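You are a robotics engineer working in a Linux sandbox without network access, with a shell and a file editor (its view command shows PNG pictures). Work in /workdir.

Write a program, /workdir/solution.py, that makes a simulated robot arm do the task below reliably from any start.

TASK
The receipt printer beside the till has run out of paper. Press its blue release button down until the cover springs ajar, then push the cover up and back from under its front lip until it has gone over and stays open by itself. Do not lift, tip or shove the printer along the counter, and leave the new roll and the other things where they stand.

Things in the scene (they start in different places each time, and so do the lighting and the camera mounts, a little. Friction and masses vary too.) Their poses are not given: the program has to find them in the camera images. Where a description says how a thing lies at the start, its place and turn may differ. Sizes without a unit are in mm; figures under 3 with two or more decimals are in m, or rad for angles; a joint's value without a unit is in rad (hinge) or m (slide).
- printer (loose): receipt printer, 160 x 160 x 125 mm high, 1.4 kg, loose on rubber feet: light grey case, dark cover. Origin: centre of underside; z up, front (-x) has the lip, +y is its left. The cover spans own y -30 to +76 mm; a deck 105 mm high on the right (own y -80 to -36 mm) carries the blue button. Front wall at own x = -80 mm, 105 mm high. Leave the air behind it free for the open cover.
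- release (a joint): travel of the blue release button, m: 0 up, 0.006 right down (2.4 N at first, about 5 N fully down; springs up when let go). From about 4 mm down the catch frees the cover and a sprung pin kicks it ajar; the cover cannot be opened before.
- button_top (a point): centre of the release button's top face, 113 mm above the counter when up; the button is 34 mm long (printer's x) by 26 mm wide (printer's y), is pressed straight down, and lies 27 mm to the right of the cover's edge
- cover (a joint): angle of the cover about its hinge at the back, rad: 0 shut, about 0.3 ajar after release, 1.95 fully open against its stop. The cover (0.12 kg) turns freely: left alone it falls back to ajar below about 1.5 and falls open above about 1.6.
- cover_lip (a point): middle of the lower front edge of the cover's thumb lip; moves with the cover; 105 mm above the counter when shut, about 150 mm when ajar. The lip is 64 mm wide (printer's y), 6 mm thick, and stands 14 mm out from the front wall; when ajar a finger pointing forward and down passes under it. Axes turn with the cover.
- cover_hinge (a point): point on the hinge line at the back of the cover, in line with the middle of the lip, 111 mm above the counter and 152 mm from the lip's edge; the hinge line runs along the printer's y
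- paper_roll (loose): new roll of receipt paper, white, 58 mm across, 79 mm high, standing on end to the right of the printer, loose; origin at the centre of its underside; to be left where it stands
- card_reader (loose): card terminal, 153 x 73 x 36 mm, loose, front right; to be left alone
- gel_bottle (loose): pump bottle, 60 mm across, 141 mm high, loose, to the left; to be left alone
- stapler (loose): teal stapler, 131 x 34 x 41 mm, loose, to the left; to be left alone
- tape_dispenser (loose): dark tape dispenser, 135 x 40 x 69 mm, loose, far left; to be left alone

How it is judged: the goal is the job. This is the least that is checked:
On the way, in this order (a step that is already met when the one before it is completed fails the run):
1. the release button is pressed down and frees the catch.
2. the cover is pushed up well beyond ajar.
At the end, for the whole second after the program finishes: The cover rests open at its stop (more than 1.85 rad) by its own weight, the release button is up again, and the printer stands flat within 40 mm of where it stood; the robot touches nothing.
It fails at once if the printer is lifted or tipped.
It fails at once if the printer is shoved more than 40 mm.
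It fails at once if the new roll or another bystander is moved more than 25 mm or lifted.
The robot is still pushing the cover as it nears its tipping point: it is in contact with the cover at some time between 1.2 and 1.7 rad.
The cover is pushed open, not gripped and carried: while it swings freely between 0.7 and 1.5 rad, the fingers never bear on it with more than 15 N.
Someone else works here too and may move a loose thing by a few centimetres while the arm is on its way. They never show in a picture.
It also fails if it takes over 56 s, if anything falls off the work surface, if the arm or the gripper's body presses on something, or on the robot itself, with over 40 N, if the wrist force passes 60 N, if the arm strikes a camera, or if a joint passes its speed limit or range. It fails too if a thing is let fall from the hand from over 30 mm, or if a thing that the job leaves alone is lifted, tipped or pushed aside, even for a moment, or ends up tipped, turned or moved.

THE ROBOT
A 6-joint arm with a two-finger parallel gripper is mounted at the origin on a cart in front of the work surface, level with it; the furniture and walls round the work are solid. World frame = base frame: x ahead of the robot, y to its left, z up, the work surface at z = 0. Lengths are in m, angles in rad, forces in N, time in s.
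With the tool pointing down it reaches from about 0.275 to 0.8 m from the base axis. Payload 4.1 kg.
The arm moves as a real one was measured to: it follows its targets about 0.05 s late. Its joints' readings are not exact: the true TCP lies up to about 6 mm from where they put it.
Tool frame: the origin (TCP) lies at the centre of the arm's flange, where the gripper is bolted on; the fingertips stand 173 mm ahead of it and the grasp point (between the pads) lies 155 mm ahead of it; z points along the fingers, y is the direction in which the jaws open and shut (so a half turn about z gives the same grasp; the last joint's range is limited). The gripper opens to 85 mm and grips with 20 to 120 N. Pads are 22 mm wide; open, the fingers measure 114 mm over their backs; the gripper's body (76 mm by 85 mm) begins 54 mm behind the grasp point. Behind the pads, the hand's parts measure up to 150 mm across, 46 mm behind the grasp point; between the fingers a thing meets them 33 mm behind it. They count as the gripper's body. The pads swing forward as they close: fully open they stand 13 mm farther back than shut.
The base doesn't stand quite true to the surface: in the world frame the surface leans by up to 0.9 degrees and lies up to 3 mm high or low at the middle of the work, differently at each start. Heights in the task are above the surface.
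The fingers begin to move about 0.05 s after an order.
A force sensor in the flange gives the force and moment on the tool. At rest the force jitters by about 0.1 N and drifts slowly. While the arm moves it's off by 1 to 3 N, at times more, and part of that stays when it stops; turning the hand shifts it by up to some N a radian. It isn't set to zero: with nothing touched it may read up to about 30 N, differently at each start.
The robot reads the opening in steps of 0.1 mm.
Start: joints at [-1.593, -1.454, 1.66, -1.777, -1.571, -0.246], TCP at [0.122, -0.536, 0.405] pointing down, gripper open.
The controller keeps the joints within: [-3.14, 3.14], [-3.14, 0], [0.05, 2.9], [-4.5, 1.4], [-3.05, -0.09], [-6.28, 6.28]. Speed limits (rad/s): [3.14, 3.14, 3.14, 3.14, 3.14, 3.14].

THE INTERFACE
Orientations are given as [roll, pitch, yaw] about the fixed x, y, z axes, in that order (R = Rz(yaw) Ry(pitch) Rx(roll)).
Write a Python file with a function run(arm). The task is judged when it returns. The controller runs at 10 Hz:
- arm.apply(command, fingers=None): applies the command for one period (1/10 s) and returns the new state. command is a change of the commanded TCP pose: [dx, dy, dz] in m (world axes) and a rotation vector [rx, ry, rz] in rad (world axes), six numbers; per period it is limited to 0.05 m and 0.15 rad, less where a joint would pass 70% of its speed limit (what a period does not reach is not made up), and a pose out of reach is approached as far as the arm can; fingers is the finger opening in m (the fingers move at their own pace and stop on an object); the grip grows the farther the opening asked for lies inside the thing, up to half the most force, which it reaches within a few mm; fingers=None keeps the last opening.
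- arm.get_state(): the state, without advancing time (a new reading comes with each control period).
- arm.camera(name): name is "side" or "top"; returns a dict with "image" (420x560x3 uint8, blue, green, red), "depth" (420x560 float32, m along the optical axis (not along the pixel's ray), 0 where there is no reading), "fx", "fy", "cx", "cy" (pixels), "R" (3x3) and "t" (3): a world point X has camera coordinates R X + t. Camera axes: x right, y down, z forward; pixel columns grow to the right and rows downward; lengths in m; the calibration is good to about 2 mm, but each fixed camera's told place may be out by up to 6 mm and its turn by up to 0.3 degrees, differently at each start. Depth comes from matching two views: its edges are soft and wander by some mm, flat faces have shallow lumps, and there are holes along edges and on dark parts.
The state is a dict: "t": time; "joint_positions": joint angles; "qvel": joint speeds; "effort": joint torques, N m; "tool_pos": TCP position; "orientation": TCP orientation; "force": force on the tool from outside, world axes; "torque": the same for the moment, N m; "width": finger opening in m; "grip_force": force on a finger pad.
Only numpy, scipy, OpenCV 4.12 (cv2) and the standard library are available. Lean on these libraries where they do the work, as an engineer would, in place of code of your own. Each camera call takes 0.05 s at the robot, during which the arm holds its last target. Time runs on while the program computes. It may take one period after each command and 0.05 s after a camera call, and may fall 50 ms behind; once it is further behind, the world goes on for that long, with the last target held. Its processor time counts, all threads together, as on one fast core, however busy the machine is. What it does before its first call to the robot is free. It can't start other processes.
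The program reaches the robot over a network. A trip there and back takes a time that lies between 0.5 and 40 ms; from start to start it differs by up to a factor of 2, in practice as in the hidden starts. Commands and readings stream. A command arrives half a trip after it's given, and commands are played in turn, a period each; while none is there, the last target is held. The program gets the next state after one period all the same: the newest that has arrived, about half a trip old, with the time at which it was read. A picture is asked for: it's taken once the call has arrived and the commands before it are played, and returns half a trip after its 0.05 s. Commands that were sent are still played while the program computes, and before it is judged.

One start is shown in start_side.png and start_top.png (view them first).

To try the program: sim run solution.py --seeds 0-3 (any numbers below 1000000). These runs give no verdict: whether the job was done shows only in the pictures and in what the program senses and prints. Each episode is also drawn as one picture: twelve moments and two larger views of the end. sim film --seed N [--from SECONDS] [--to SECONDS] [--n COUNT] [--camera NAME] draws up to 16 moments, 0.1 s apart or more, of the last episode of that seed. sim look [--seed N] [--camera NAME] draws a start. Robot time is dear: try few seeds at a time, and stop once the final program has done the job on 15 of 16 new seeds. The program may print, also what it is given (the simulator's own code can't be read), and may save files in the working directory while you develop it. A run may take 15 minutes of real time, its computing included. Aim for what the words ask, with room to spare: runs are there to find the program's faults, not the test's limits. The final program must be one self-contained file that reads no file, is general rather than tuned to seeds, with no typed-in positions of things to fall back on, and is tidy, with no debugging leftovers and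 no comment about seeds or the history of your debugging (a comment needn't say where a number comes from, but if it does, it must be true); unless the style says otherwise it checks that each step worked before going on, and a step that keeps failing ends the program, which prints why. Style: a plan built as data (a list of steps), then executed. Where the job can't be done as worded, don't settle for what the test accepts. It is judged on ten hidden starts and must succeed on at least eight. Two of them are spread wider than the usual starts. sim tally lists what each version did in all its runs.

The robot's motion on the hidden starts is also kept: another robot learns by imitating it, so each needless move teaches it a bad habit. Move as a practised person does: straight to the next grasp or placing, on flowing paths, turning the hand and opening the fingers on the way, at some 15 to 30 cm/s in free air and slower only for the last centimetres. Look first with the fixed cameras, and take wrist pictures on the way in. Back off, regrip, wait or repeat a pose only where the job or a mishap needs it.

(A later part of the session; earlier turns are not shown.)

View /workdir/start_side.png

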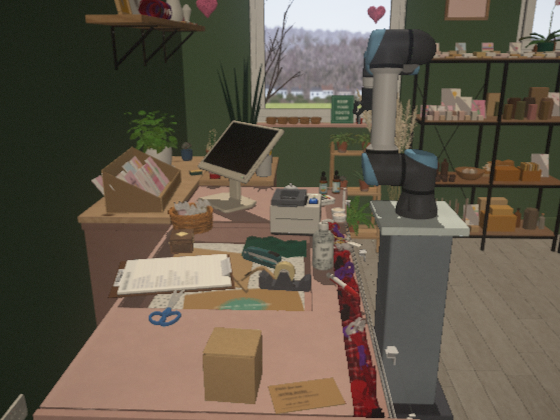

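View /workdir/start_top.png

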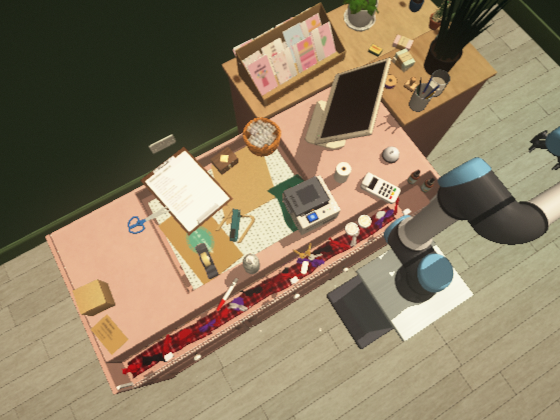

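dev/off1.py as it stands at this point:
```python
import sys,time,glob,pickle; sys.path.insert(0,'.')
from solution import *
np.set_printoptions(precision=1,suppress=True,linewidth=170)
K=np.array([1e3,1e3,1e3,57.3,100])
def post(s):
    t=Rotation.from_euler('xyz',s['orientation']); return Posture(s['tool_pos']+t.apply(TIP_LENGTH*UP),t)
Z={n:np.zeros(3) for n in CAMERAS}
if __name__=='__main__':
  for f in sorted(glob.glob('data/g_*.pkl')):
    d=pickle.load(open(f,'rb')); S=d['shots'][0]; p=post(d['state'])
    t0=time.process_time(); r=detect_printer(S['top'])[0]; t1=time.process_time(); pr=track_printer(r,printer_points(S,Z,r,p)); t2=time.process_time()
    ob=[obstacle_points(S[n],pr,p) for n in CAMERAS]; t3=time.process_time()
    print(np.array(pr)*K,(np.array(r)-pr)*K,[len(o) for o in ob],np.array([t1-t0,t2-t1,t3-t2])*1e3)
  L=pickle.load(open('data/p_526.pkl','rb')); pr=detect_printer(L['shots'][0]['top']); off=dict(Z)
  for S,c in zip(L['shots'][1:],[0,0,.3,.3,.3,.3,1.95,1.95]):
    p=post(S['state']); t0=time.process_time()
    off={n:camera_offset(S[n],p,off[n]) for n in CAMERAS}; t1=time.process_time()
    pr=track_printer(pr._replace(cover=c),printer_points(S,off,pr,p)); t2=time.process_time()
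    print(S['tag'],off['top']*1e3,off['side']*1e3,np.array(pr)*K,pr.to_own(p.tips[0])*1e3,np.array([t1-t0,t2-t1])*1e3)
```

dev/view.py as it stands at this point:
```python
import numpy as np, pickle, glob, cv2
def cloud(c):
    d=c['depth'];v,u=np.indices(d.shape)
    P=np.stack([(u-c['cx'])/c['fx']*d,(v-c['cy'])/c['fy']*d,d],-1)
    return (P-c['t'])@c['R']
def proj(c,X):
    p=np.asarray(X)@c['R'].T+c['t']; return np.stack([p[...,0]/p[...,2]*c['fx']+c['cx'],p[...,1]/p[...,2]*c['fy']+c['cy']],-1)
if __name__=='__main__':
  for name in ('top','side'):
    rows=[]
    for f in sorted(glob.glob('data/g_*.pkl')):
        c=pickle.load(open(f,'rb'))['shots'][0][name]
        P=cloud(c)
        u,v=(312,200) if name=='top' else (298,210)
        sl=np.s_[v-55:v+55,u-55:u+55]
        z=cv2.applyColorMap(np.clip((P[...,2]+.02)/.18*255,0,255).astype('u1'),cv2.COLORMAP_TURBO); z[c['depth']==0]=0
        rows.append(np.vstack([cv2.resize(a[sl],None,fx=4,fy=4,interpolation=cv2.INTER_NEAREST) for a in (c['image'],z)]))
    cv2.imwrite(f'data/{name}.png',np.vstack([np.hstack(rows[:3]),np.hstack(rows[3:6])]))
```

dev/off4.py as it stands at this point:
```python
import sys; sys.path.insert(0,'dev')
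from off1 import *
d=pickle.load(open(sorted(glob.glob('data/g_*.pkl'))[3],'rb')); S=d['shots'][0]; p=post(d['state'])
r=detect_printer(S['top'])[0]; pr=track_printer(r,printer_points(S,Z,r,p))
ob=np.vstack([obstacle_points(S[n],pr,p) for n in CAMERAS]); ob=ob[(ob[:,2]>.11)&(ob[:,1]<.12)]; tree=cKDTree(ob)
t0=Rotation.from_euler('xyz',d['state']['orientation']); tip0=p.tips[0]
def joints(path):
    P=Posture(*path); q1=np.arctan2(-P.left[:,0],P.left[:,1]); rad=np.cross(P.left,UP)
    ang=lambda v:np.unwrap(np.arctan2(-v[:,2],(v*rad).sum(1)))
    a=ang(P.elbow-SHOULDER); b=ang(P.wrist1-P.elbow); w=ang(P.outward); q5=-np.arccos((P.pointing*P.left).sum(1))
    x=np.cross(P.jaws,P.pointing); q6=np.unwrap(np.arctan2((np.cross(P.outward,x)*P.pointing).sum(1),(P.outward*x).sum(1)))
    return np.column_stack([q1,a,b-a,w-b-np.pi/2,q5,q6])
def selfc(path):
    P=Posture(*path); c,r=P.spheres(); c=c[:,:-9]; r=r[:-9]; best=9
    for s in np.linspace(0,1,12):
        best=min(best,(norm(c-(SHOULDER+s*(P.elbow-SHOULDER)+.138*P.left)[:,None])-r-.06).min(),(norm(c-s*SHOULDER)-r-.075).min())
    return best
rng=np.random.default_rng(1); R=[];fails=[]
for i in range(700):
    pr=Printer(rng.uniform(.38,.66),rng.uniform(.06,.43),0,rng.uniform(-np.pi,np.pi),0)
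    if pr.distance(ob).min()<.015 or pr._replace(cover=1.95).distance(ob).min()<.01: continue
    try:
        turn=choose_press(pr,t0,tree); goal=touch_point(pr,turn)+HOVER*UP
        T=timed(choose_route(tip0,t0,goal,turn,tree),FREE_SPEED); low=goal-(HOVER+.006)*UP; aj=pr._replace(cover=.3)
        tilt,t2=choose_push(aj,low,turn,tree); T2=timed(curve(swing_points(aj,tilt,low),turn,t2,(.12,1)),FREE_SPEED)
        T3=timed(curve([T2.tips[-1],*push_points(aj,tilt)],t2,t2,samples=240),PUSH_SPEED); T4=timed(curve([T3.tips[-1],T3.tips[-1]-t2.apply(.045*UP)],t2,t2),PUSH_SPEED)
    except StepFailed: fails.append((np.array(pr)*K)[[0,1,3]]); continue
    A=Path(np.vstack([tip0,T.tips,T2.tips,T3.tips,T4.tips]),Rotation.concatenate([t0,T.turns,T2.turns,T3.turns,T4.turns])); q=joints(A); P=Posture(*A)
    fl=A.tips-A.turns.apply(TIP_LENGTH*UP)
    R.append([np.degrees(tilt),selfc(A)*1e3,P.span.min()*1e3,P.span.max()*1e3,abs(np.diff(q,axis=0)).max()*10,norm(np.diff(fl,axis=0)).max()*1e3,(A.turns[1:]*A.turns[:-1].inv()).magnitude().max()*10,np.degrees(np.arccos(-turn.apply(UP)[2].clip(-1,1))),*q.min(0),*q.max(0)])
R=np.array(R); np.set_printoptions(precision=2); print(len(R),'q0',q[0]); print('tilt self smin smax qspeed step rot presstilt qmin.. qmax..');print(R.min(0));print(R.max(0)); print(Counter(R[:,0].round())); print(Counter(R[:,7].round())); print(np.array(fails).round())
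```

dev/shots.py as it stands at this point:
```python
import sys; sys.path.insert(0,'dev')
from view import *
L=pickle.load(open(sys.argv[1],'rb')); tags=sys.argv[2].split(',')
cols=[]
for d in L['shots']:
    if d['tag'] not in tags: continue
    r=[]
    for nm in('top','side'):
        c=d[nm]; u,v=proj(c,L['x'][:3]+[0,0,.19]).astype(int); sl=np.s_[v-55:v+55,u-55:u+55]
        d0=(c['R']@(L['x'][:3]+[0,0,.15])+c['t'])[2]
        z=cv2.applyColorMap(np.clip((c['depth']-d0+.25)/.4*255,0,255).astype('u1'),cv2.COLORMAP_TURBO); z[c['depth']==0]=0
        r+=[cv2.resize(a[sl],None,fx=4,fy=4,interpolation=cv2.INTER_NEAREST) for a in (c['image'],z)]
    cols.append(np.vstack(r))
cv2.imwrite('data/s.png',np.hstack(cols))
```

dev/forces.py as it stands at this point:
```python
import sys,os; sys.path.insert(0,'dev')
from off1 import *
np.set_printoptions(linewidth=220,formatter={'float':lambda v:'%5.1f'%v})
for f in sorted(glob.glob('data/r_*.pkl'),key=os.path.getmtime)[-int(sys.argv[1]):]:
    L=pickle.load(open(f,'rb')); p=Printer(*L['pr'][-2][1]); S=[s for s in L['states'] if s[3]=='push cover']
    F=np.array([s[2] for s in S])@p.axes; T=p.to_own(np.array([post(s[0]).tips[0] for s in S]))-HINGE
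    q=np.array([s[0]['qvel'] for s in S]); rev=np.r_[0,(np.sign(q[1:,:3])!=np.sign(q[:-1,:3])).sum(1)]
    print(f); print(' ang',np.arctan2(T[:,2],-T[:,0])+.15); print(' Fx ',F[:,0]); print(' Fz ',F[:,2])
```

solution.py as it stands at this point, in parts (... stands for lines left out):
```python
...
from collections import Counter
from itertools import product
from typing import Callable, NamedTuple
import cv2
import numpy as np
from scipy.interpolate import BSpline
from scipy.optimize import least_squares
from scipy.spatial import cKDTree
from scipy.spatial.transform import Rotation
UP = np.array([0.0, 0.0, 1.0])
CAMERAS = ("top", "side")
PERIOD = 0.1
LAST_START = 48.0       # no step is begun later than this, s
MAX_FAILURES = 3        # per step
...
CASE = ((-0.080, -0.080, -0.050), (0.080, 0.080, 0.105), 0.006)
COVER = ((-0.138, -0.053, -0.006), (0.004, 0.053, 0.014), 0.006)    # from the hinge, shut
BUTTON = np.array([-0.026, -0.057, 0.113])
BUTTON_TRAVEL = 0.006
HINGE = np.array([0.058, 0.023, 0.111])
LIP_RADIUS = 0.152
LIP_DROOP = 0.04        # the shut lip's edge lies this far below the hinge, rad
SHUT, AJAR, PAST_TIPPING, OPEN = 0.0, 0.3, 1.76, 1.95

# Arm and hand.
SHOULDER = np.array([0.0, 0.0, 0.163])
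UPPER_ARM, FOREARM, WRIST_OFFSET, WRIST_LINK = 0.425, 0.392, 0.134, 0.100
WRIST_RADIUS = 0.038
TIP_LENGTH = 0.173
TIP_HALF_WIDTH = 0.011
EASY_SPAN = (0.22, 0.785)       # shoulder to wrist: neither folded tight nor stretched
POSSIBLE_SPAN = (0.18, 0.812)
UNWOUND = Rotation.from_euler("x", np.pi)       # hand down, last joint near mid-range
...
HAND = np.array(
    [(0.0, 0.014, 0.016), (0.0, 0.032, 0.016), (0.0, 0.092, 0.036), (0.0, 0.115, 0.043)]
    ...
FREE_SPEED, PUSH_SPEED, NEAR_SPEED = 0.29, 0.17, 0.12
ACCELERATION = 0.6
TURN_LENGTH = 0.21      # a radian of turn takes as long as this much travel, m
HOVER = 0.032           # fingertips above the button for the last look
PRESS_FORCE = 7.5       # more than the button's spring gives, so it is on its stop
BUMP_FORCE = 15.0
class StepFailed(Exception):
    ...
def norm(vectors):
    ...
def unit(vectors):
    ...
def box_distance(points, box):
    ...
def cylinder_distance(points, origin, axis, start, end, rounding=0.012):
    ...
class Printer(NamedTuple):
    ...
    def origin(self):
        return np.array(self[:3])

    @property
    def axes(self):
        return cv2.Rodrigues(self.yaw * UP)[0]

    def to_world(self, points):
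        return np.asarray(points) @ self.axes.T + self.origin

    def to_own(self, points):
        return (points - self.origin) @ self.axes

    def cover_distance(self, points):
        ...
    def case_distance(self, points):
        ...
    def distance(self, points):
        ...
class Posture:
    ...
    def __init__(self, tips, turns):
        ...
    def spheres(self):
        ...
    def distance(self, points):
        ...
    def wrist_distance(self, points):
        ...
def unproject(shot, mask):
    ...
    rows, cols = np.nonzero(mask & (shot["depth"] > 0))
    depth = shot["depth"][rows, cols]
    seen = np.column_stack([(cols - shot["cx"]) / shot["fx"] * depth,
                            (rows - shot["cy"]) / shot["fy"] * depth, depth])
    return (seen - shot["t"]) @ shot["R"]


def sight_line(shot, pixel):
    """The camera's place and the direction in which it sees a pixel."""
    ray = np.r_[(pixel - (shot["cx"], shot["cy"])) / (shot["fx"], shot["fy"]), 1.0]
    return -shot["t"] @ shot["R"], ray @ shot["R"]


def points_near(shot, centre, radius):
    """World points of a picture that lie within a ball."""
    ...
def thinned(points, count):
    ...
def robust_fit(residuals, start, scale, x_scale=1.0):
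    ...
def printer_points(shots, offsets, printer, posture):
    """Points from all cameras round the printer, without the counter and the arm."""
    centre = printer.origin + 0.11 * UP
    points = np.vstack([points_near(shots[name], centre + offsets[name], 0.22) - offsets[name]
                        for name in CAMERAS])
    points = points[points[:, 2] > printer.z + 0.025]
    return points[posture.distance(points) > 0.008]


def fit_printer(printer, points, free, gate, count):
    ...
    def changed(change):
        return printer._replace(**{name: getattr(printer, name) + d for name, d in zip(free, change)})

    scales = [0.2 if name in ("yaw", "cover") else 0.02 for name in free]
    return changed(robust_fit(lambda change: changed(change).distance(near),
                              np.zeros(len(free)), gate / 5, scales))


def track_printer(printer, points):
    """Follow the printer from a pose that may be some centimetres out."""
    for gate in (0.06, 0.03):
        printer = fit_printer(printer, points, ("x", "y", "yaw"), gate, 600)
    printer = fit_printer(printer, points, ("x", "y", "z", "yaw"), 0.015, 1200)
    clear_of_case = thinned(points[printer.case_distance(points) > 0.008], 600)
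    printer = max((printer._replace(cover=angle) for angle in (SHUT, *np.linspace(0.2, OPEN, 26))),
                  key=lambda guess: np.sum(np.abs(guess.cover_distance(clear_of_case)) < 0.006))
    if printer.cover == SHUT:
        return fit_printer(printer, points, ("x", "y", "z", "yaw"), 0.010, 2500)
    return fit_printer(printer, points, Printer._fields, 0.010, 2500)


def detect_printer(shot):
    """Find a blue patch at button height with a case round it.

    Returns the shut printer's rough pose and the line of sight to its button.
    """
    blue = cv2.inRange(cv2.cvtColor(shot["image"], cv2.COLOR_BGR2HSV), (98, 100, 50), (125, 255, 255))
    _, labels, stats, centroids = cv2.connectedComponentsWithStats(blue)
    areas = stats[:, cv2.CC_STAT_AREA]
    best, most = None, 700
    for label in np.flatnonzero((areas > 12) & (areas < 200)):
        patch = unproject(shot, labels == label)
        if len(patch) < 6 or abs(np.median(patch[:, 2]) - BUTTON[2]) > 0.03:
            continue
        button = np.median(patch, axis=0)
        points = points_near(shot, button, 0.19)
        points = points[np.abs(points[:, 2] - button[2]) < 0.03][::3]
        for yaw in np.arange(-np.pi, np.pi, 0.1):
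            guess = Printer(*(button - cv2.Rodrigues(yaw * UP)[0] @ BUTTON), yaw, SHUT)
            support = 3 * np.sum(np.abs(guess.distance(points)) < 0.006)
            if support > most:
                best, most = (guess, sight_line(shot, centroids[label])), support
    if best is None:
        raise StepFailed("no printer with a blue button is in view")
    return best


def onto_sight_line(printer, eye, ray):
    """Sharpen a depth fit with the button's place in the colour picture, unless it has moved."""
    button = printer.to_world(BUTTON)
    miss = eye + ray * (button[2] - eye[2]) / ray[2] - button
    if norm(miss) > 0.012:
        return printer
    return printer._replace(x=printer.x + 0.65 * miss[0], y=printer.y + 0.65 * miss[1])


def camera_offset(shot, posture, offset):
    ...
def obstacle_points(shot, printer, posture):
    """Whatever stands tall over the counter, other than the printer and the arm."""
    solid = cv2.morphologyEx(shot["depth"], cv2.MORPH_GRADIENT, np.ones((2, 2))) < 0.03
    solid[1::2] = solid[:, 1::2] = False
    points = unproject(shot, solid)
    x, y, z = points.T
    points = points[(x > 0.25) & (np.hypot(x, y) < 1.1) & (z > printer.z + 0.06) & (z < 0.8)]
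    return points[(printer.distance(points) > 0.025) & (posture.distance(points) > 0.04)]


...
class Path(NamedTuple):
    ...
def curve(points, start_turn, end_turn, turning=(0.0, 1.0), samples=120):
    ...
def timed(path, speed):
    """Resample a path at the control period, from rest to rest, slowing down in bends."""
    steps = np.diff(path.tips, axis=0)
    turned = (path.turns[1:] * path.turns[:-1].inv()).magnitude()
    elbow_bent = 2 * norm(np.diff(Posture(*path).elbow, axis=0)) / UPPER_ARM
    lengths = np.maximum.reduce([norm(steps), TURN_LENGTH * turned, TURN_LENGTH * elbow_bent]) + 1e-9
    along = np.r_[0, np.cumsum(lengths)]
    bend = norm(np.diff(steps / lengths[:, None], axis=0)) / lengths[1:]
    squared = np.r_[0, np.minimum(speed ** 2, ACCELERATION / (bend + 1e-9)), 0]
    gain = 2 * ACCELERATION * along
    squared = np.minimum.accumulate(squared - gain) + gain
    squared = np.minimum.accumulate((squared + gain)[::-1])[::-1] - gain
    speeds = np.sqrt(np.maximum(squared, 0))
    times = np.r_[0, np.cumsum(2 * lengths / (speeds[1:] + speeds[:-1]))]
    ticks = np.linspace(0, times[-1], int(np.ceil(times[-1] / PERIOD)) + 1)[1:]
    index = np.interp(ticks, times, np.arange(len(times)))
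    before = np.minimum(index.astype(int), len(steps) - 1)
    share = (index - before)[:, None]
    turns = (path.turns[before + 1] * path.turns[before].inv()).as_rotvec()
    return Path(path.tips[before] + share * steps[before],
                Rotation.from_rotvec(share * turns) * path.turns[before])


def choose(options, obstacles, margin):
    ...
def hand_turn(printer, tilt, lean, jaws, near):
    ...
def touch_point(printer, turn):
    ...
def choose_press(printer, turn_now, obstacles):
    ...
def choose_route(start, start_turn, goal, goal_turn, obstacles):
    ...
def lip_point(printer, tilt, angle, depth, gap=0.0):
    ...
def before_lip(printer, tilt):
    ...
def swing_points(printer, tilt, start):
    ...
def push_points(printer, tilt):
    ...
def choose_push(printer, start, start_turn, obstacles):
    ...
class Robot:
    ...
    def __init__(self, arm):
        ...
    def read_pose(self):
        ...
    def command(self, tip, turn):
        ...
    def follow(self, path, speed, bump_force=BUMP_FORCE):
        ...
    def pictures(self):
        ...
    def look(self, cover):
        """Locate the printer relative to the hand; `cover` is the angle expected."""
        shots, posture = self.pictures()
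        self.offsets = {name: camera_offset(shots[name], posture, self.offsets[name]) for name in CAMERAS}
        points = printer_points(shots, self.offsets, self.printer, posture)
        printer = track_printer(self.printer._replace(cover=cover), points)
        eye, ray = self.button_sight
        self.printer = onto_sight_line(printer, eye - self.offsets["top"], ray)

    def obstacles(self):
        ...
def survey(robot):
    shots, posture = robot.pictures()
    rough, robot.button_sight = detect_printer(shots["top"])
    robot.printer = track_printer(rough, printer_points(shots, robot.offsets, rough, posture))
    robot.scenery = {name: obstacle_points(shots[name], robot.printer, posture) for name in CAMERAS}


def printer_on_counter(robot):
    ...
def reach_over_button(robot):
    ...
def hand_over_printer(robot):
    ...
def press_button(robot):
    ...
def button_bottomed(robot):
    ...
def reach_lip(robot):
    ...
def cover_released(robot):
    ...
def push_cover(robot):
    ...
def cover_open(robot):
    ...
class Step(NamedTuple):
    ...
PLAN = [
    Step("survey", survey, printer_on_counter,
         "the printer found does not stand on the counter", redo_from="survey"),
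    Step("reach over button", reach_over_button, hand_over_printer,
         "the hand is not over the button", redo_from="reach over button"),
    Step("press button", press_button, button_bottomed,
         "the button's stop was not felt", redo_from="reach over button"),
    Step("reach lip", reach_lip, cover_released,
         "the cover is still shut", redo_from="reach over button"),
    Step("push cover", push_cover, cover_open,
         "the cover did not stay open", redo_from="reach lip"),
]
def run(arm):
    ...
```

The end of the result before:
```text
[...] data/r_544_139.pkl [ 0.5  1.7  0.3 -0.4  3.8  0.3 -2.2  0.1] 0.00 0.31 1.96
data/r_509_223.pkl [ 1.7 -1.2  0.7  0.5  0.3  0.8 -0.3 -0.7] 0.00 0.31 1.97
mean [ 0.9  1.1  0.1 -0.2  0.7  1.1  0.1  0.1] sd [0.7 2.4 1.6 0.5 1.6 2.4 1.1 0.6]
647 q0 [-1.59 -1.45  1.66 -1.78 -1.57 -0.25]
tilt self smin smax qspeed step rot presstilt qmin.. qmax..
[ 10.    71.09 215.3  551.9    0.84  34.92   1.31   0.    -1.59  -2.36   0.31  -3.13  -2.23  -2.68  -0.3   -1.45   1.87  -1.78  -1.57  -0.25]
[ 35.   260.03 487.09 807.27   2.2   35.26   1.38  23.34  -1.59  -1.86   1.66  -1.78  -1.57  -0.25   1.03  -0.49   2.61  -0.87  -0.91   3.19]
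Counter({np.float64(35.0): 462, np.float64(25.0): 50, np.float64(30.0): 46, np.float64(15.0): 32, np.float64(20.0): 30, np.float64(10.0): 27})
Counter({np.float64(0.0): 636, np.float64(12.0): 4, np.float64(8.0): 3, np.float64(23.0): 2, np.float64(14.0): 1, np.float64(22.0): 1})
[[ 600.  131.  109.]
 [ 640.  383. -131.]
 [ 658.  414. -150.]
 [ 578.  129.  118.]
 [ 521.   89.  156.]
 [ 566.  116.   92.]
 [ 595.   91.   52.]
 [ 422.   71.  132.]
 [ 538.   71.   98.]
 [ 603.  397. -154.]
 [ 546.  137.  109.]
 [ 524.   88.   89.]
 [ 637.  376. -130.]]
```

```bash
cd /workdir; export OMP_NUM_THREADS=1; sed -i 's/^    R.append(/    if abs(np.diff(q,axis=0)).max()>.18: print("fast",np.unravel_index(abs(np.diff(q,axis=0)).argmax(),(len(q)-1,6)),len(T.tips),abs(np.diff(q,axis=0)).max(),(np.array(pr)*K).round())\n    R.append(/' dev/off4.py; python3 dev/off4.py | grep fast | head -20
python3 - <<'E'
import sys; sys.path.insert(0,'dev')
from off1 import *
from view import proj
ims=[]
for f in sorted(glob.glob('data/g_*.pkl')):
    c=pickle.load(open(f,'rb'))['shots'][0]['top']; pr,_=detect_printer(c); u,v=proj(c,pr.to_world(BUTTON)).astype(int)
    im=c['image'][v-12:v+12,u-12:u+12]; m=cv2.inRange(cv2.cvtColor(im,cv2.COLOR_BGR2HSV),(98,100,50),(125,255,255))
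    ims.append(cv2.resize(np.vstack([im,np.dstack([m]*3)]),None,fx=8,fy=8,interpolation=0))
cv2.imwrite('data/s.png',np.vstack([np.hstack(ims[:8]),np.hstack(ims[8:])]))
E
```

View /workdir/data/s.png

```text
fast (np.int64(42), np.int64(5)) 29 0.20075890717014788 [457.  63.   0.  52.   0.]
fast (np.int64(40), np.int64(5)) 33 0.18038586046493504 [426. 199.   0. -66.   0.]
fast (np.int64(38), np.int64(5)) 31 0.18625929691555249 [411. 135.   0. -78.   0.]
fast (np.int64(43), np.int64(5)) 30 0.21987112534898068 [389. 129.   0.  63.   0.]
fast (np.int64(44), np.int64(5)) 32 0.20389577433256023 [461.  96.   0.  87.   0.]
fast (np.int64(43), np.int64(5)) 30 0.19154617969026133 [482.  82.   0.  50.   0.]
fast (np.int64(38), np.int64(5)) 30 0.19577600392446098 [386. 121.   0. -68.   0.]
fast (np.int64(42), np.int64(5)) 31 0.19283502090114735 [387. 122.   0.  90.   0.]
fast (np.int64(39), np.int64(5)) 33 0.18128461102864613 [404. 176.   0. -88.   0.]
fast (np.int64(46), np.int64(5)) 33 0.18403772994819234 [484. 181.   0.  78.   0.]
fast (np.int64(43), np.int64(5)) 31 0.181756198416954 [399.  93.   0. 120.   0.]
fast (np.int64(43), np.int64(5)) 31 0.20202403010910586 [446.  73.   0.  97.   0.]
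fast (np.int64(44), np.int64(5)) 31 0.19267414041607767 [477.  91.   0.  54.   0.]
fast (np.int64(46), np.int64(5)) 33 0.18476705504953372 [481. 167.   0.  79.   0.]
fast (np.int64(43), np.int64(5)) 31 0.18002757266472946 [390.  77.   0. 133.   0.]
fast (np.int64(47), np.int64(5)) 34 0.18923593428541507 [439. 217.   0.  79.   0.]
fast (np.int64(41), np.int64(5)) 35 0.18220999399587368 [382. 221.   0. -78.   0.]
fast (np.int64(43), np.int64(5)) 31 0.20254080767906824 [391. 109.   0. 110.   0.]
fast (np.int64(47), np.int64(5)) 34 0.20048897839746527 [382. 249.   0.  81.   0.]
fast (np.int64(37), np.int64(5)) 30 0.1915631244982029 [390. 127.   0. -76.   0.]
```

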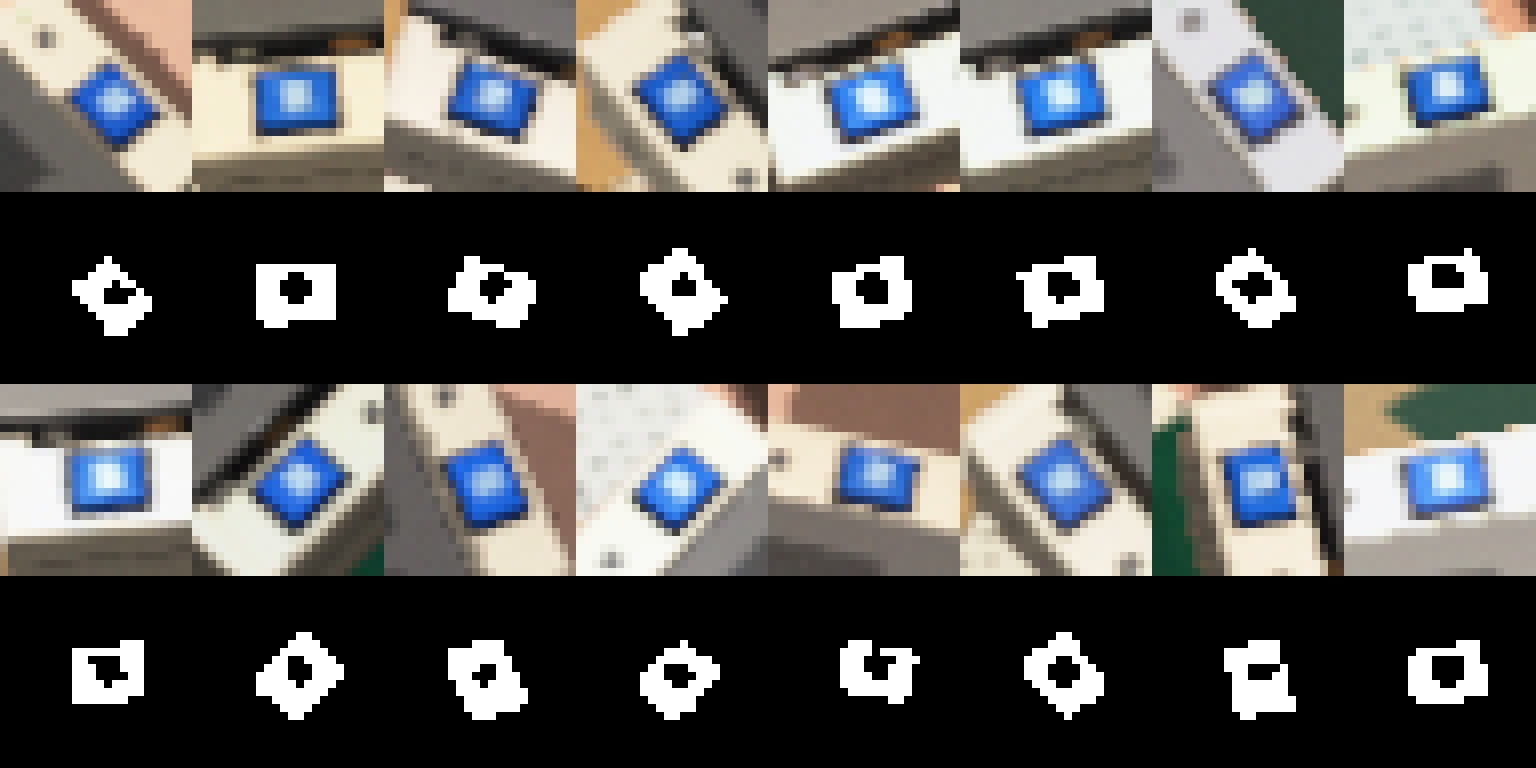

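```bash
cd /workdir; python3 - <<'E'
s=open('solution.py').read()
def rep(a,b):
    global s
    assert s.count(a)==1,a
    s=s.replace(a,b)
rep("_, labels, stats, centroids = cv2","_, labels, stats, _ = cv2")
rep("sight_line(shot, centroids[label])","sight_line(shot, labels == label)")
rep('''def sight_line(shot, pixel):
    """The camera's place and the direction in which it sees a pixel."""
''','''def sight_line(shot, mask):
    """The camera's place and the direction in which it sees the middle of a patch."""
    outline = cv2.moments(cv2.convexHull(cv2.findNonZero(mask.astype(np.uint8))))
    pixel = np.array([outline["m10"], outline["m01"]]) / max(outline["m00"], 1)
''')
rep('''    elbow_bent = 2 * norm(np.diff(Posture(*path).elbow, axis=0)) / UPPER_ARM
    lengths = np.maximum.reduce([norm(steps), TURN_LENGTH * turned, TURN_LENGTH * elbow_bent]) + 1e-9
''','''    posture = Posture(*path)
    elbow_bent = 2 * norm(np.diff(posture.elbow, axis=0)) / UPPER_ARM
    wrist_wound = turned + norm(np.diff(posture.left, axis=0))
    angles = np.maximum.reduce([turned, elbow_bent, 0.75 * wrist_wound])
    lengths = np.maximum(norm(steps), TURN_LENGTH * angles) + 1e-9
''')
open('solution.py','w').write(s)
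E
OMP_NUM_THREADS=1 python3 dev/off4.py | grep -A4 q0
cat > dev/f1.py <<'E'

_s0=PLAN[0].action
def _moved(r):
    _s0(r); p=r.printer; d=p.axes@[.02,.035,0]; r.printer=p._replace(x=p.x+d[0],y=p.y+d[1],yaw=p.yaw+.2); r.button_sight=(r.button_sight[0]+d,r.button_sight[1])
PLAN[0]=PLAN[0]._replace(action=_moved)
E
cat > dev/f2.py <<'E'

_p0=PLAN[2].action; _q0=PLAN[4].action; _n=Counter()
def _miss(r):
    _n['p']+=1
    if _n['p']==1:
        keep=r.printer; d=keep.axes@[.042,0,0]; r.printer=keep._replace(x=keep.x+d[0],y=keep.y+d[1]); _p0(r); r.printer=keep
    else: _p0(r)
def _short(r):
    global PAST_TIPPING
    _n['q']+=1; PAST_TIPPING=1.1 if _n['q']==1 else 1.76
    try: _q0(r)
    finally: PAST_TIPPING=1.76
PLAN[2]=PLAN[2]._replace(action=_miss); PLAN[4]=PLAN[4]._replace(action=_short)
E
cat solution.py dev/hook.py dev/f1.py > dev/fault1.py; cat solution.py dev/hook.py dev/f2.py > dev/fault2.py; sim run dev/fault1.py --seeds 6; sim run dev/fault2.py --seeds 4
```

```text
647 q0 [-1.59 -1.45  1.66 -1.78 -1.57 -0.25]
tilt self smin smax qspeed step rot presstilt qmin.. qmax..
[ 10.    71.09 215.3  551.9    0.84  34.92   1.19   0.    -1.59  -2.36   0.31  -3.13  -2.23  -2.68  -0.3   -1.45   1.87  -1.78  -1.57  -0.25]
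[ 35.   260.03 487.09 807.27   2.02  35.26   1.38  23.34  -1.59  -1.86   1.66  -1.78  -1.57  -0.25   1.03  -0.49   2.61  -0.87  -0.91   3.19]
Counter({np.float64(35.0): 462, np.float64(25.0): 50, np.float64(30.0): 46, np.float64(15.0): 32, np.float64(20.0): 30, np.float64(10.0): 27})
seed 6: ran (13.03 s, 0.06 s of it while the program computed)
  peaks (forces smoothed over 0.04 s; joint_speed as a share of its limit): {'wrist_N': 1.28, 'joint_speed': 0.29}
  printed:
    survey [469.5 291.7  13.1  10.9   0. ]
    reach over button t=4.0 maxF 3.0 d [-26.9 -34.9   7.3 -12.5] cover 1.41 off [ 0.2  1.3 10.7] [-4.7  3.3  3.4] 
    press button      t=5.8 maxF 2.1 tip [-26. -59.  97.] axis [-0.  0.] [-0.2  0.1  0.5  0.4  0.  -0.   0.3  0.7  0.6  0.8  0.9]
    'press button' failed: the button's stop was not felt.
    reach over button t=7.2 maxF 1.9 d [-0.7  1.  -1.1  1.6] cover 0.07 off [ 0.9  1.1 10.1] [-5.5  2.9  1.6] 
    press button      t=8.7 maxF 1.5 tip [-26. -59.  97.] axis [-0.  0.] [-0.5 -0.2  0.3 -0.5  0.  -0.3  0.2  0.   0.1 -0.2  0.4]
    'press button' failed: the button's stop was not felt.
    reach over button t=10.2 maxF 2.0 d [ 0.2  0.8 -0.5 -0.3] cover 0.07 off [ 1.3  1.3 10. ] [-5.7  3.   2.2] 
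    press button      t=11.7 maxF 1.2 tip [-26. -59.  97.] axis [-0.  0.] [-1.  -0.8 -0.   0.1 -0.3 -0.4 -0.3 -0.3 -0.4 -0.4 -0.1]
    'press button' failed: the button's stop was not felt.
    Stopped: 'press button' failed 3 times.
seed 6 drawn, picture: /workdir/pics/film_30_6.png
1 run
seed 4: ran (21.21 s, 0.12 s of it while the program computed)
  peaks (forces smoothed over 0.04 s; joint_speed as a share of its limit): {'wrist_N': 17.96, 'joint_speed': 0.33}
  printed:
    survey [ 547.9  234.4   -1.3 -106.     0. ]
    reach over button t=4.0 maxF 4.5 d [ 0.7  1.   3.3 -0.4] cover 0.00 off [-4.6  2.1 -1.4] [ 4.4 -2.6 -4.5] 
    press button      t=5.5 maxF 11.3 tip [-26. -59. 103.] axis [ 0. -0.] [-0.1  0.  -0.   0.5  0.4 -0.1 -0.4 -0.   0.3  0.1 10.8]
    reach lip         t=7.6 maxF 5.2 d [-1.3  0.2  0.1 -0.4] cover 0.00 off [-5.6 -0.6 -2.4] [ 2.8 -1.4 -4.6] tilt 35
    'reach lip' failed: the cover is still shut.
    reach over button t=9.6 maxF 4.5 d [ 0.4  1.6 -0.4  1.1] cover 0.00 off [-6.1  1.9 -2.2] [ 2.4 -2.  -4.2] 
    press button      t=11.2 maxF 15.3 tip [-26.  -59.  105.3] axis [ 0. -0.] [ 0.1  0.1  2.2  3.3  3.4  3.8  3.5  4.4  4.4  4.8 13.7]
    reach lip         t=13.2 maxF 5.0 d [-0.2 -1.6  0.6 -1.5] cover 0.28 off [-5.5 -0.3 -2.4] [ 2.1 -1.2 -5.7] tilt 35
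    push cover        t=15.6 maxF 3.3 d [ 0.9  1.1  1.8 -0.9] cover 0.32 off [-6.4  0.6 -4.7] [ 1.3 -2.7 -6.2] 
    'push cover' failed: the cover did not stay open.
    reach lip         t=16.9 maxF 2.0 d [-0.3  0.  -2.7  1.1] cover 0.29 off [-6.   1.3 -2.5] [ 1.3 -2.  -5.6] tilt 35
    push cover        t=19.8 maxF 3.3 d [-0.3  0.9  1.3 -0.4] cover 1.92 off [-7.5  1.1 -3.9] [ 0.5 -2.7 -6.2] 
    Done: the cover rests open at 1.92 rad.
seed 4 drawn, picture: /workdir/pics/film_31_4.png
1 run
```

```bash
cd /workdir; python3 - <<'E'
import sys; sys.path.insert(0,'dev')
from off1 import *
from view import proj
L=pickle.load(open(glob.glob('data/r_469_291.pkl')[0],'rb'))
for x in L['pr']: print(x[0],np.array(x[1])*K)
cols=[]
for S,k in zip(L['shots'][:3],(0,1,3)):
    pr=Printer(*L['pr'][k][1]); off=L['pr'][k][2]; r=[]
    for n in CAMERAS:
        c=S[n]; u,v=proj(c,[.47,.29,.13]).astype(int); h=70
        im=cv2.resize(c['image'][v-h:v+h,u-h:u+h],None,fx=4,fy=4,interpolation=cv2.INTER_CUBIC)
        q=(proj(c,pr.to_world([(-.08,-.08,.105),(.08,-.08,.105),(.08,.08,.105),(-.08,.08,.105)])+off[n])-[u-h,v-h]+.5)*4
        cv2.polylines(im,[q.astype('i4')],True,(0,255,0)); r.append(im)
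    cols.append(np.vstack(r))
cv2.imwrite('data/s.png',np.hstack(cols))
E
```

View /workdir/data/s.png

```text
survey [469.5 291.7  13.1  10.9   0. ]
reach over button [470.9 287.4  20.4   9.8 140.9]
press button [470.9 287.4  20.4   9.8 140.9]
reach over button [470.1 288.2  19.3  11.4   7.3]
press button [470.1 288.2  19.3  11.4   7.3]
reach over button [470.1 289.1  18.8  11.1   7.2]
press button [470.1 289.1  18.8  11.1   7.2]
```

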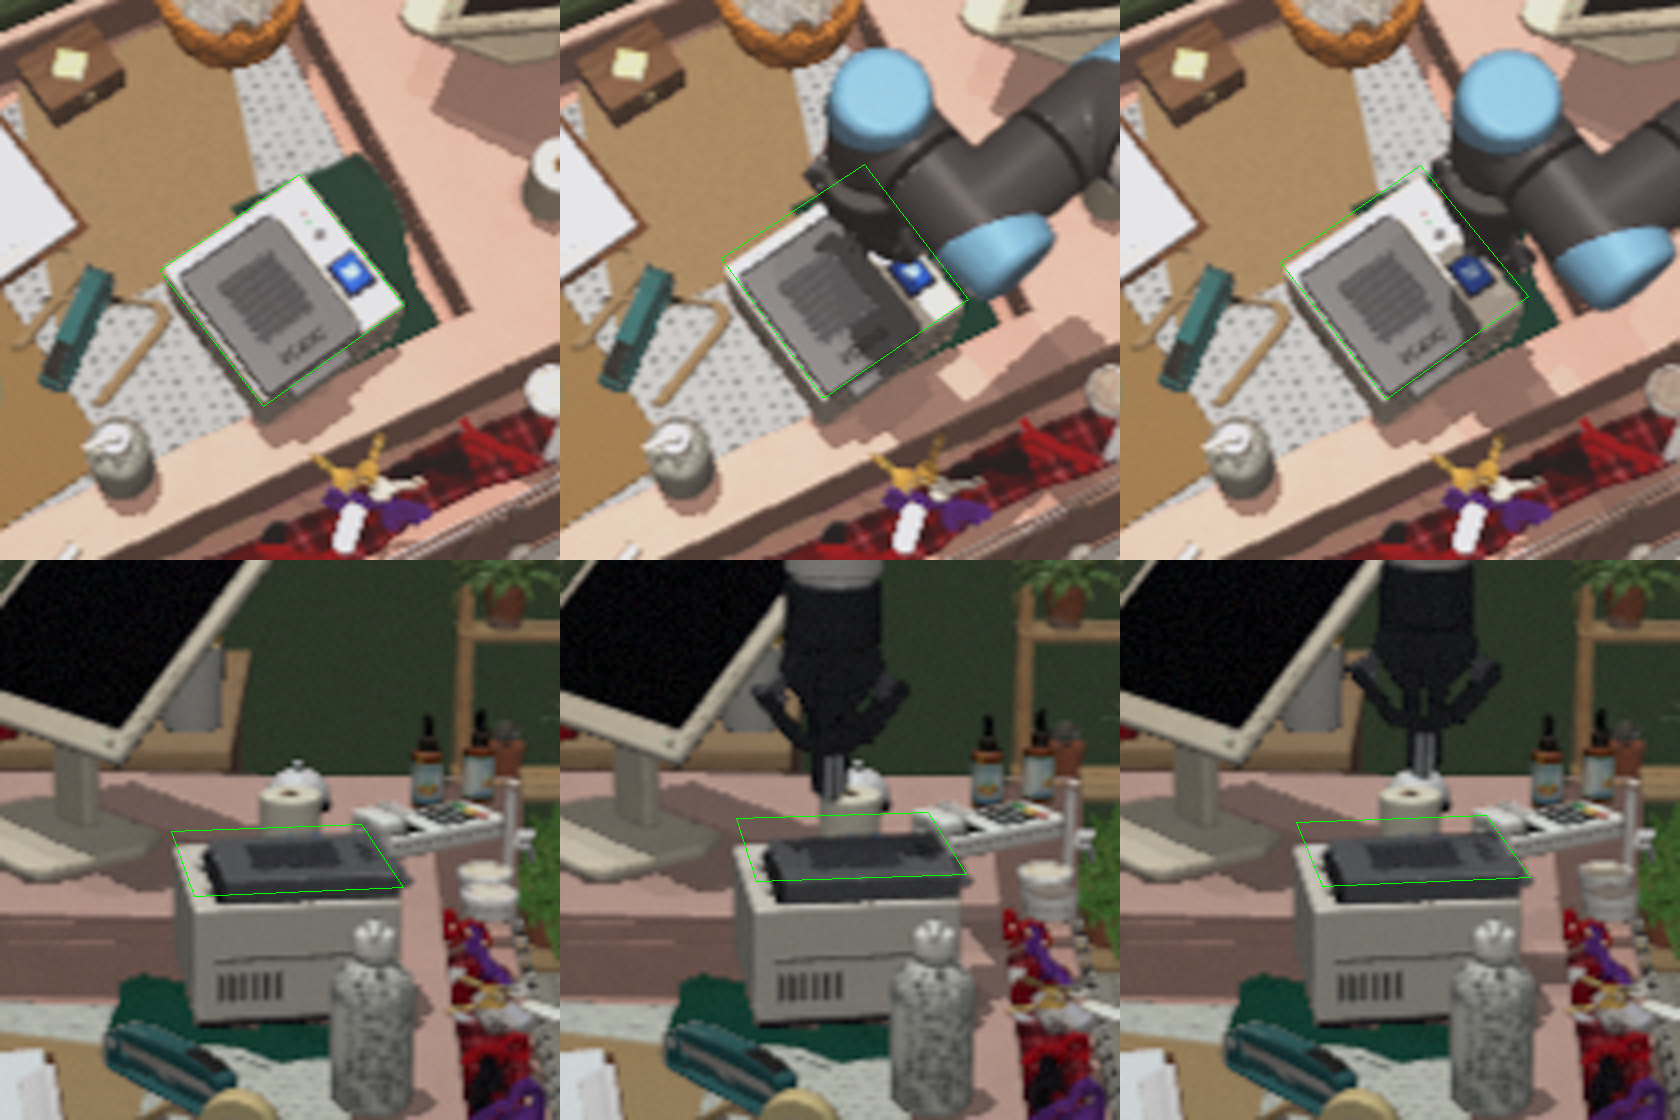

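```bash
cd /workdir; python3 - <<'E'
s=open('solution.py').read()
def rep(a,b):
    global s
    assert s.count(a)==1,a
    s=s.replace(a,b)
a=s.index('def track_printer'); b=s.index('def detect_printer')
s=s[:a]+'''def track_printer(printer, points):
    """Follow the printer, which may have been slid some centimetres, and find its cover's angle.

    The height is freed last: until the angle is known, the cover's top could pass for the case's.
    """
    for gate in (0.06, 0.03, 0.015):
        printer = fit_printer(printer, points, ("x", "y", "yaw"), gate, 600)
    clear_of_case = thinned(points[printer.case_distance(points) > 0.008], 600)
    printer = max((printer._replace(cover=angle) for angle in (SHUT, *np.linspace(0.2, OPEN, 26))),
                  key=lambda guess: np.sum(np.abs(guess.cover_distance(clear_of_case)) < 0.007))
    return fit_printer(printer, points, POSE if printer.cover == SHUT else (*POSE, "cover"), 0.010, 2500)


'''+s[b:]
rep('''SHUT, AJAR, PAST_TIPPING, OPEN = 0.0, 0.3, 1.76, 1.95
''','''SHUT, AJAR, PAST_TIPPING, OPEN = 0.0, 0.3, 1.76, 1.95
POSE = ("x", "y", "z", "yaw")
''')
rep('''    def to_world(self''','''    def shifted(self, shift):
        return Printer(*(self.origin + shift), self.yaw, self.cover)

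    def to_world(self''')
rep('''    if norm(miss) > 0.012:
        return printer
    return printer._replace(x=printer.x + 0.65 * miss[0], y=printer.y + 0.65 * miss[1])
''','''    return printer.shifted(0.65 * miss) if norm(miss) < 0.012 else printer
''')
rep('''        self.offsets = {name: camera_offset(shots[name], posture, self.offsets[name]) for name in CAMERAS}
        points = printer_points(shots, self.offsets, self.printer, posture)
        printer = track_printer(self.printer._replace(cover=cover), points)
        eye, ray = self.button_sight
        self.printer = onto_sight_line(printer, eye - self.offsets["top"], ray)
''','''        offsets = {name: camera_offset(shots[name], posture, self.offsets[name]) for name in CAMERAS}
        expected = self.printer._replace(cover=cover).shifted(self.offsets["top"] - offsets["top"])
        printer = track_printer(expected, printer_points(shots, offsets, expected, posture))
        eye, ray = self.button_sight
        self.printer = onto_sight_line(printer, eye - offsets["top"], ray)
        self.offsets = offsets
''')
rep('''    rough, robot.button_sight = detect_printer(shots["top"])
    robot.printer = track_printer(rough, printer_points(shots, robot.offsets, rough, posture))
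    robot.scenery = {name: obstacle_points(shots[name], robot.printer, posture) for name in CAMERAS}
''','''    printer, robot.button_sight = detect_printer(shots["top"])
    points = printer_points({"top": shots["top"]}, robot.offsets, printer, posture)
    printer = fit_printer(printer, points, POSE, 0.012, 2500)
    robot.printer = onto_sight_line(printer, *robot.button_sight)
    robot.scenery = {name: obstacle_points(shot, printer, posture) for name, shot in shots.items()}
''')
rep('''    points = np.vstack([points_near(shots[name], centre + offsets[name], 0.22) - offsets[name]
                        for name in CAMERAS])''','''    points = np.vstack([points_near(shot, centre + offsets[name], 0.22) - offsets[name]
                        for name, shot in shots.items()])''')
rep("Points from all cameras round","Points from the pictures round")
rep("(printer.distance(points) > 0.025)","(printer.distance(points) > 0.03)")
open('solution.py','w').write(s)
E
cat > dev/stress.py <<'E'
import sys,os,copy; sys.path.insert(0,'dev')
from off1 import *
import solution as so
class Fake:
    def __init__(s,shots,err): s.S=shots; s.i=0; s.n=0; s.err=err
    def camera(s,n):
        s.i=s.n//2; s.n+=1; c=dict(s.S[s.i][n]); c['t']=c['t']-c['R']@s.err[n]; return c
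    def get_state(s): return s.S[s.i]['state']
rng=np.random.default_rng(0)
def go(shots,err,move,wrong):
    r=so.Robot(Fake(shots,err)); so.survey(r); out=[]
    for k,c in zip(range(1,len(shots)),(0,.3,1.95)):
        if move and k<3:
            a=rng.uniform(0,7); m=rng.uniform(.02,.055); p=r.printer; r.printer=p._replace(x=p.x+m*np.cos(a),y=p.y+m*np.sin(a),yaw=p.yaw+rng.uniform(-.3,.3))
        r.look((.3,0,.3)[k-1] if wrong else c); out.append(np.array(r.printer))
    return np.array(out)
for f in sorted(glob.glob('data/r_*.pkl'),key=os.path.getmtime):
    L=pickle.load(open(f,'rb')); shots=L['shots'] if len(L['shots'])==4 and L['pr'][-1][0]=='push cover' else L['shots'][:2]
    ref=go(shots,Z,0,0); W=[]
    for move,wrong in((0,0),(1,0),(0,1)):
        E=np.array([go(shots,{n:rng.uniform(-.008,.008,3) for n in CAMERAS},move,wrong)-ref for _ in range(5)])*K
        W.append(abs(E).max((0,2)))
    print(f[5:],'z',ref[:,2]*1e3,'cover x100',ref[:,4]*100,'worst:',*W)
for f in sorted(glob.glob('data/g_*.pkl')):
    d=pickle.load(open(f,'rb')); r=so.Robot(Fake([dict(d['shots'][0],state=d['state'])],Z)); so.survey(r); print(np.array(r.printer)[:4]*K[:4],end='')
E
OMP_NUM_THREADS=1 python3 dev/stress.py
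```

```text
r_532_311.pkl z [0.9 2.9 2.5] cover x100 [  0.   26.4 192.6] worst: [0.6 0.1 9.3] [0.4 0.2 1.5] [ 0.7  0.2 10.8]
r_514_253.pkl z [-2.1 -3.7 -5. ] cover x100 [  0.   28.4 190.3] worst: [0.4 0.2 2. ] [0.3 0.1 1.9] [0.4 0.2 1.5]
r_503_306.pkl z [-1.2 -1.  -1.6] cover x100 [  0.   29.2 192.1] worst: [0.3 0.1 3.8] [0.5 0.1 3.9] [0.3 0.2 7.7]
r_574_177.pkl z [-0.7 -1.7 -2.1] cover x100 [  0.   29.  186.1] worst: [0.4 0.3 0.7] [0.3 0.2 0.4] [0.6 0.3 0.2]
r_465_294.pkl z [-3.  -0.9 -1.7] cover x100 [  0.   26.7 195.2] worst: [0.2 0.2 0.5] [0.2 0.2 0.3] [0.2 0.4 1. ]
r_451_190.pkl z [-4.4 -4.7 -5.4] cover x100 [  0.   29.5 184.6] worst: [0.2 0.3 0.2] [0.2 0.6 0.2] [0.2 0.2 0.2]
r_468_131.pkl z [-2.2  0.5 -0.4] cover x100 [  0.   28.3 193.8] worst: [0.1 0.2 0.2] [0.1 0.2 0.2] [0.1 0.2 0.2]
r_462_335.pkl z [-4.9 -4.3 -3.3] cover x100 [  0.   27.1 194.9] worst: [0.2 0.1 0.3] [0.2 0.3 0.3] [0.1 0.1 0.2]
r_544_139.pkl z [-2.  -3.6 -3.6] cover x100 [  0.   30.  196.2] worst: [0.4 0.3 0.4] [0.3 0.2 0.2] [0.3 0.4 0.2]
r_509_223.pkl z [1.9 1.  2. ] cover x100 [  0.   30.5 197.6] worst: [0.3 0.2 0.2] [0.5 0.3 0.1] [0.3 0.2 0.2]
r_469_291.pkl z [1.2] cover x100 [0.] worst: [0.1] [0.3] [0.1]
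r_547_234.pkl z [1.9] cover x100 [0.] worst: [0.4] [0.4] [0.2]
[571.7 179.8   4.7  13.7][ 506.1  316.5   -3.4 -116.6][ 516.5  252.9   -1.1 -138.6][ 529.8  313.9    2.6 -171. ][464.1 273.4  -4.  -98.3][ 543.4  235.1   -0.2 -106.2][468.1 290.8  13.4  11.5][516.3 257.3  -3.8  74.7][ 527.8  347.     4.6 -109.2][567.8 274.6  -4.  -76.4][445.8 188.6  -1.8  -5.1][508.2 226.1   4.9 110.2][544.7 137.  -11.2  43.6][ 466.8  296.5    2.6 -170.3][463.8 132.6   3.9 163.7][462.9 336.2  -3.6  72.9]
```

```bash
cd /workdir; python3 - <<'E'
import sys; sys.path.insert(0,'dev')
from off1 import *
from view import proj
cols=[]
for f in ('451_190','574_177','465_294'):
    L=pickle.load(open(f'data/r_{f}.pkl','rb')); pr=Printer(*L['pr'][-2][1]); off=L['pr'][-2][2]['side']; c=L['shots'][-1]['side']
    u,v=proj(c,pr.origin+[0,0,.15]).astype(int); h=50
    im=cv2.resize(np.clip(c['image'][v-h:v+h,u-h:u+h]*1.8,0,255).astype('u1'),None,fx=6,fy=6,interpolation=cv2.INTER_CUBIC)
    for th,col in((1.95,(0,255,0)),(1.82,(0,0,255))):
        R=cv2.Rodrigues(np.array([0,th,0.]))[0]
        q=(proj(c,pr.to_world(np.array([(0,-.053,.014),(-.138,-.053,.014),(-.138,.053,.014),(0,.053,.014)])@R.T+HINGE)+off)-[u-h,v-h]+.5)*6
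        cv2.polylines(im,[q.astype('i4')],False,col)
    cols.append(im)
cv2.imwrite('data/s.png',np.hstack(cols))
E
```

View /workdir/data/s.png

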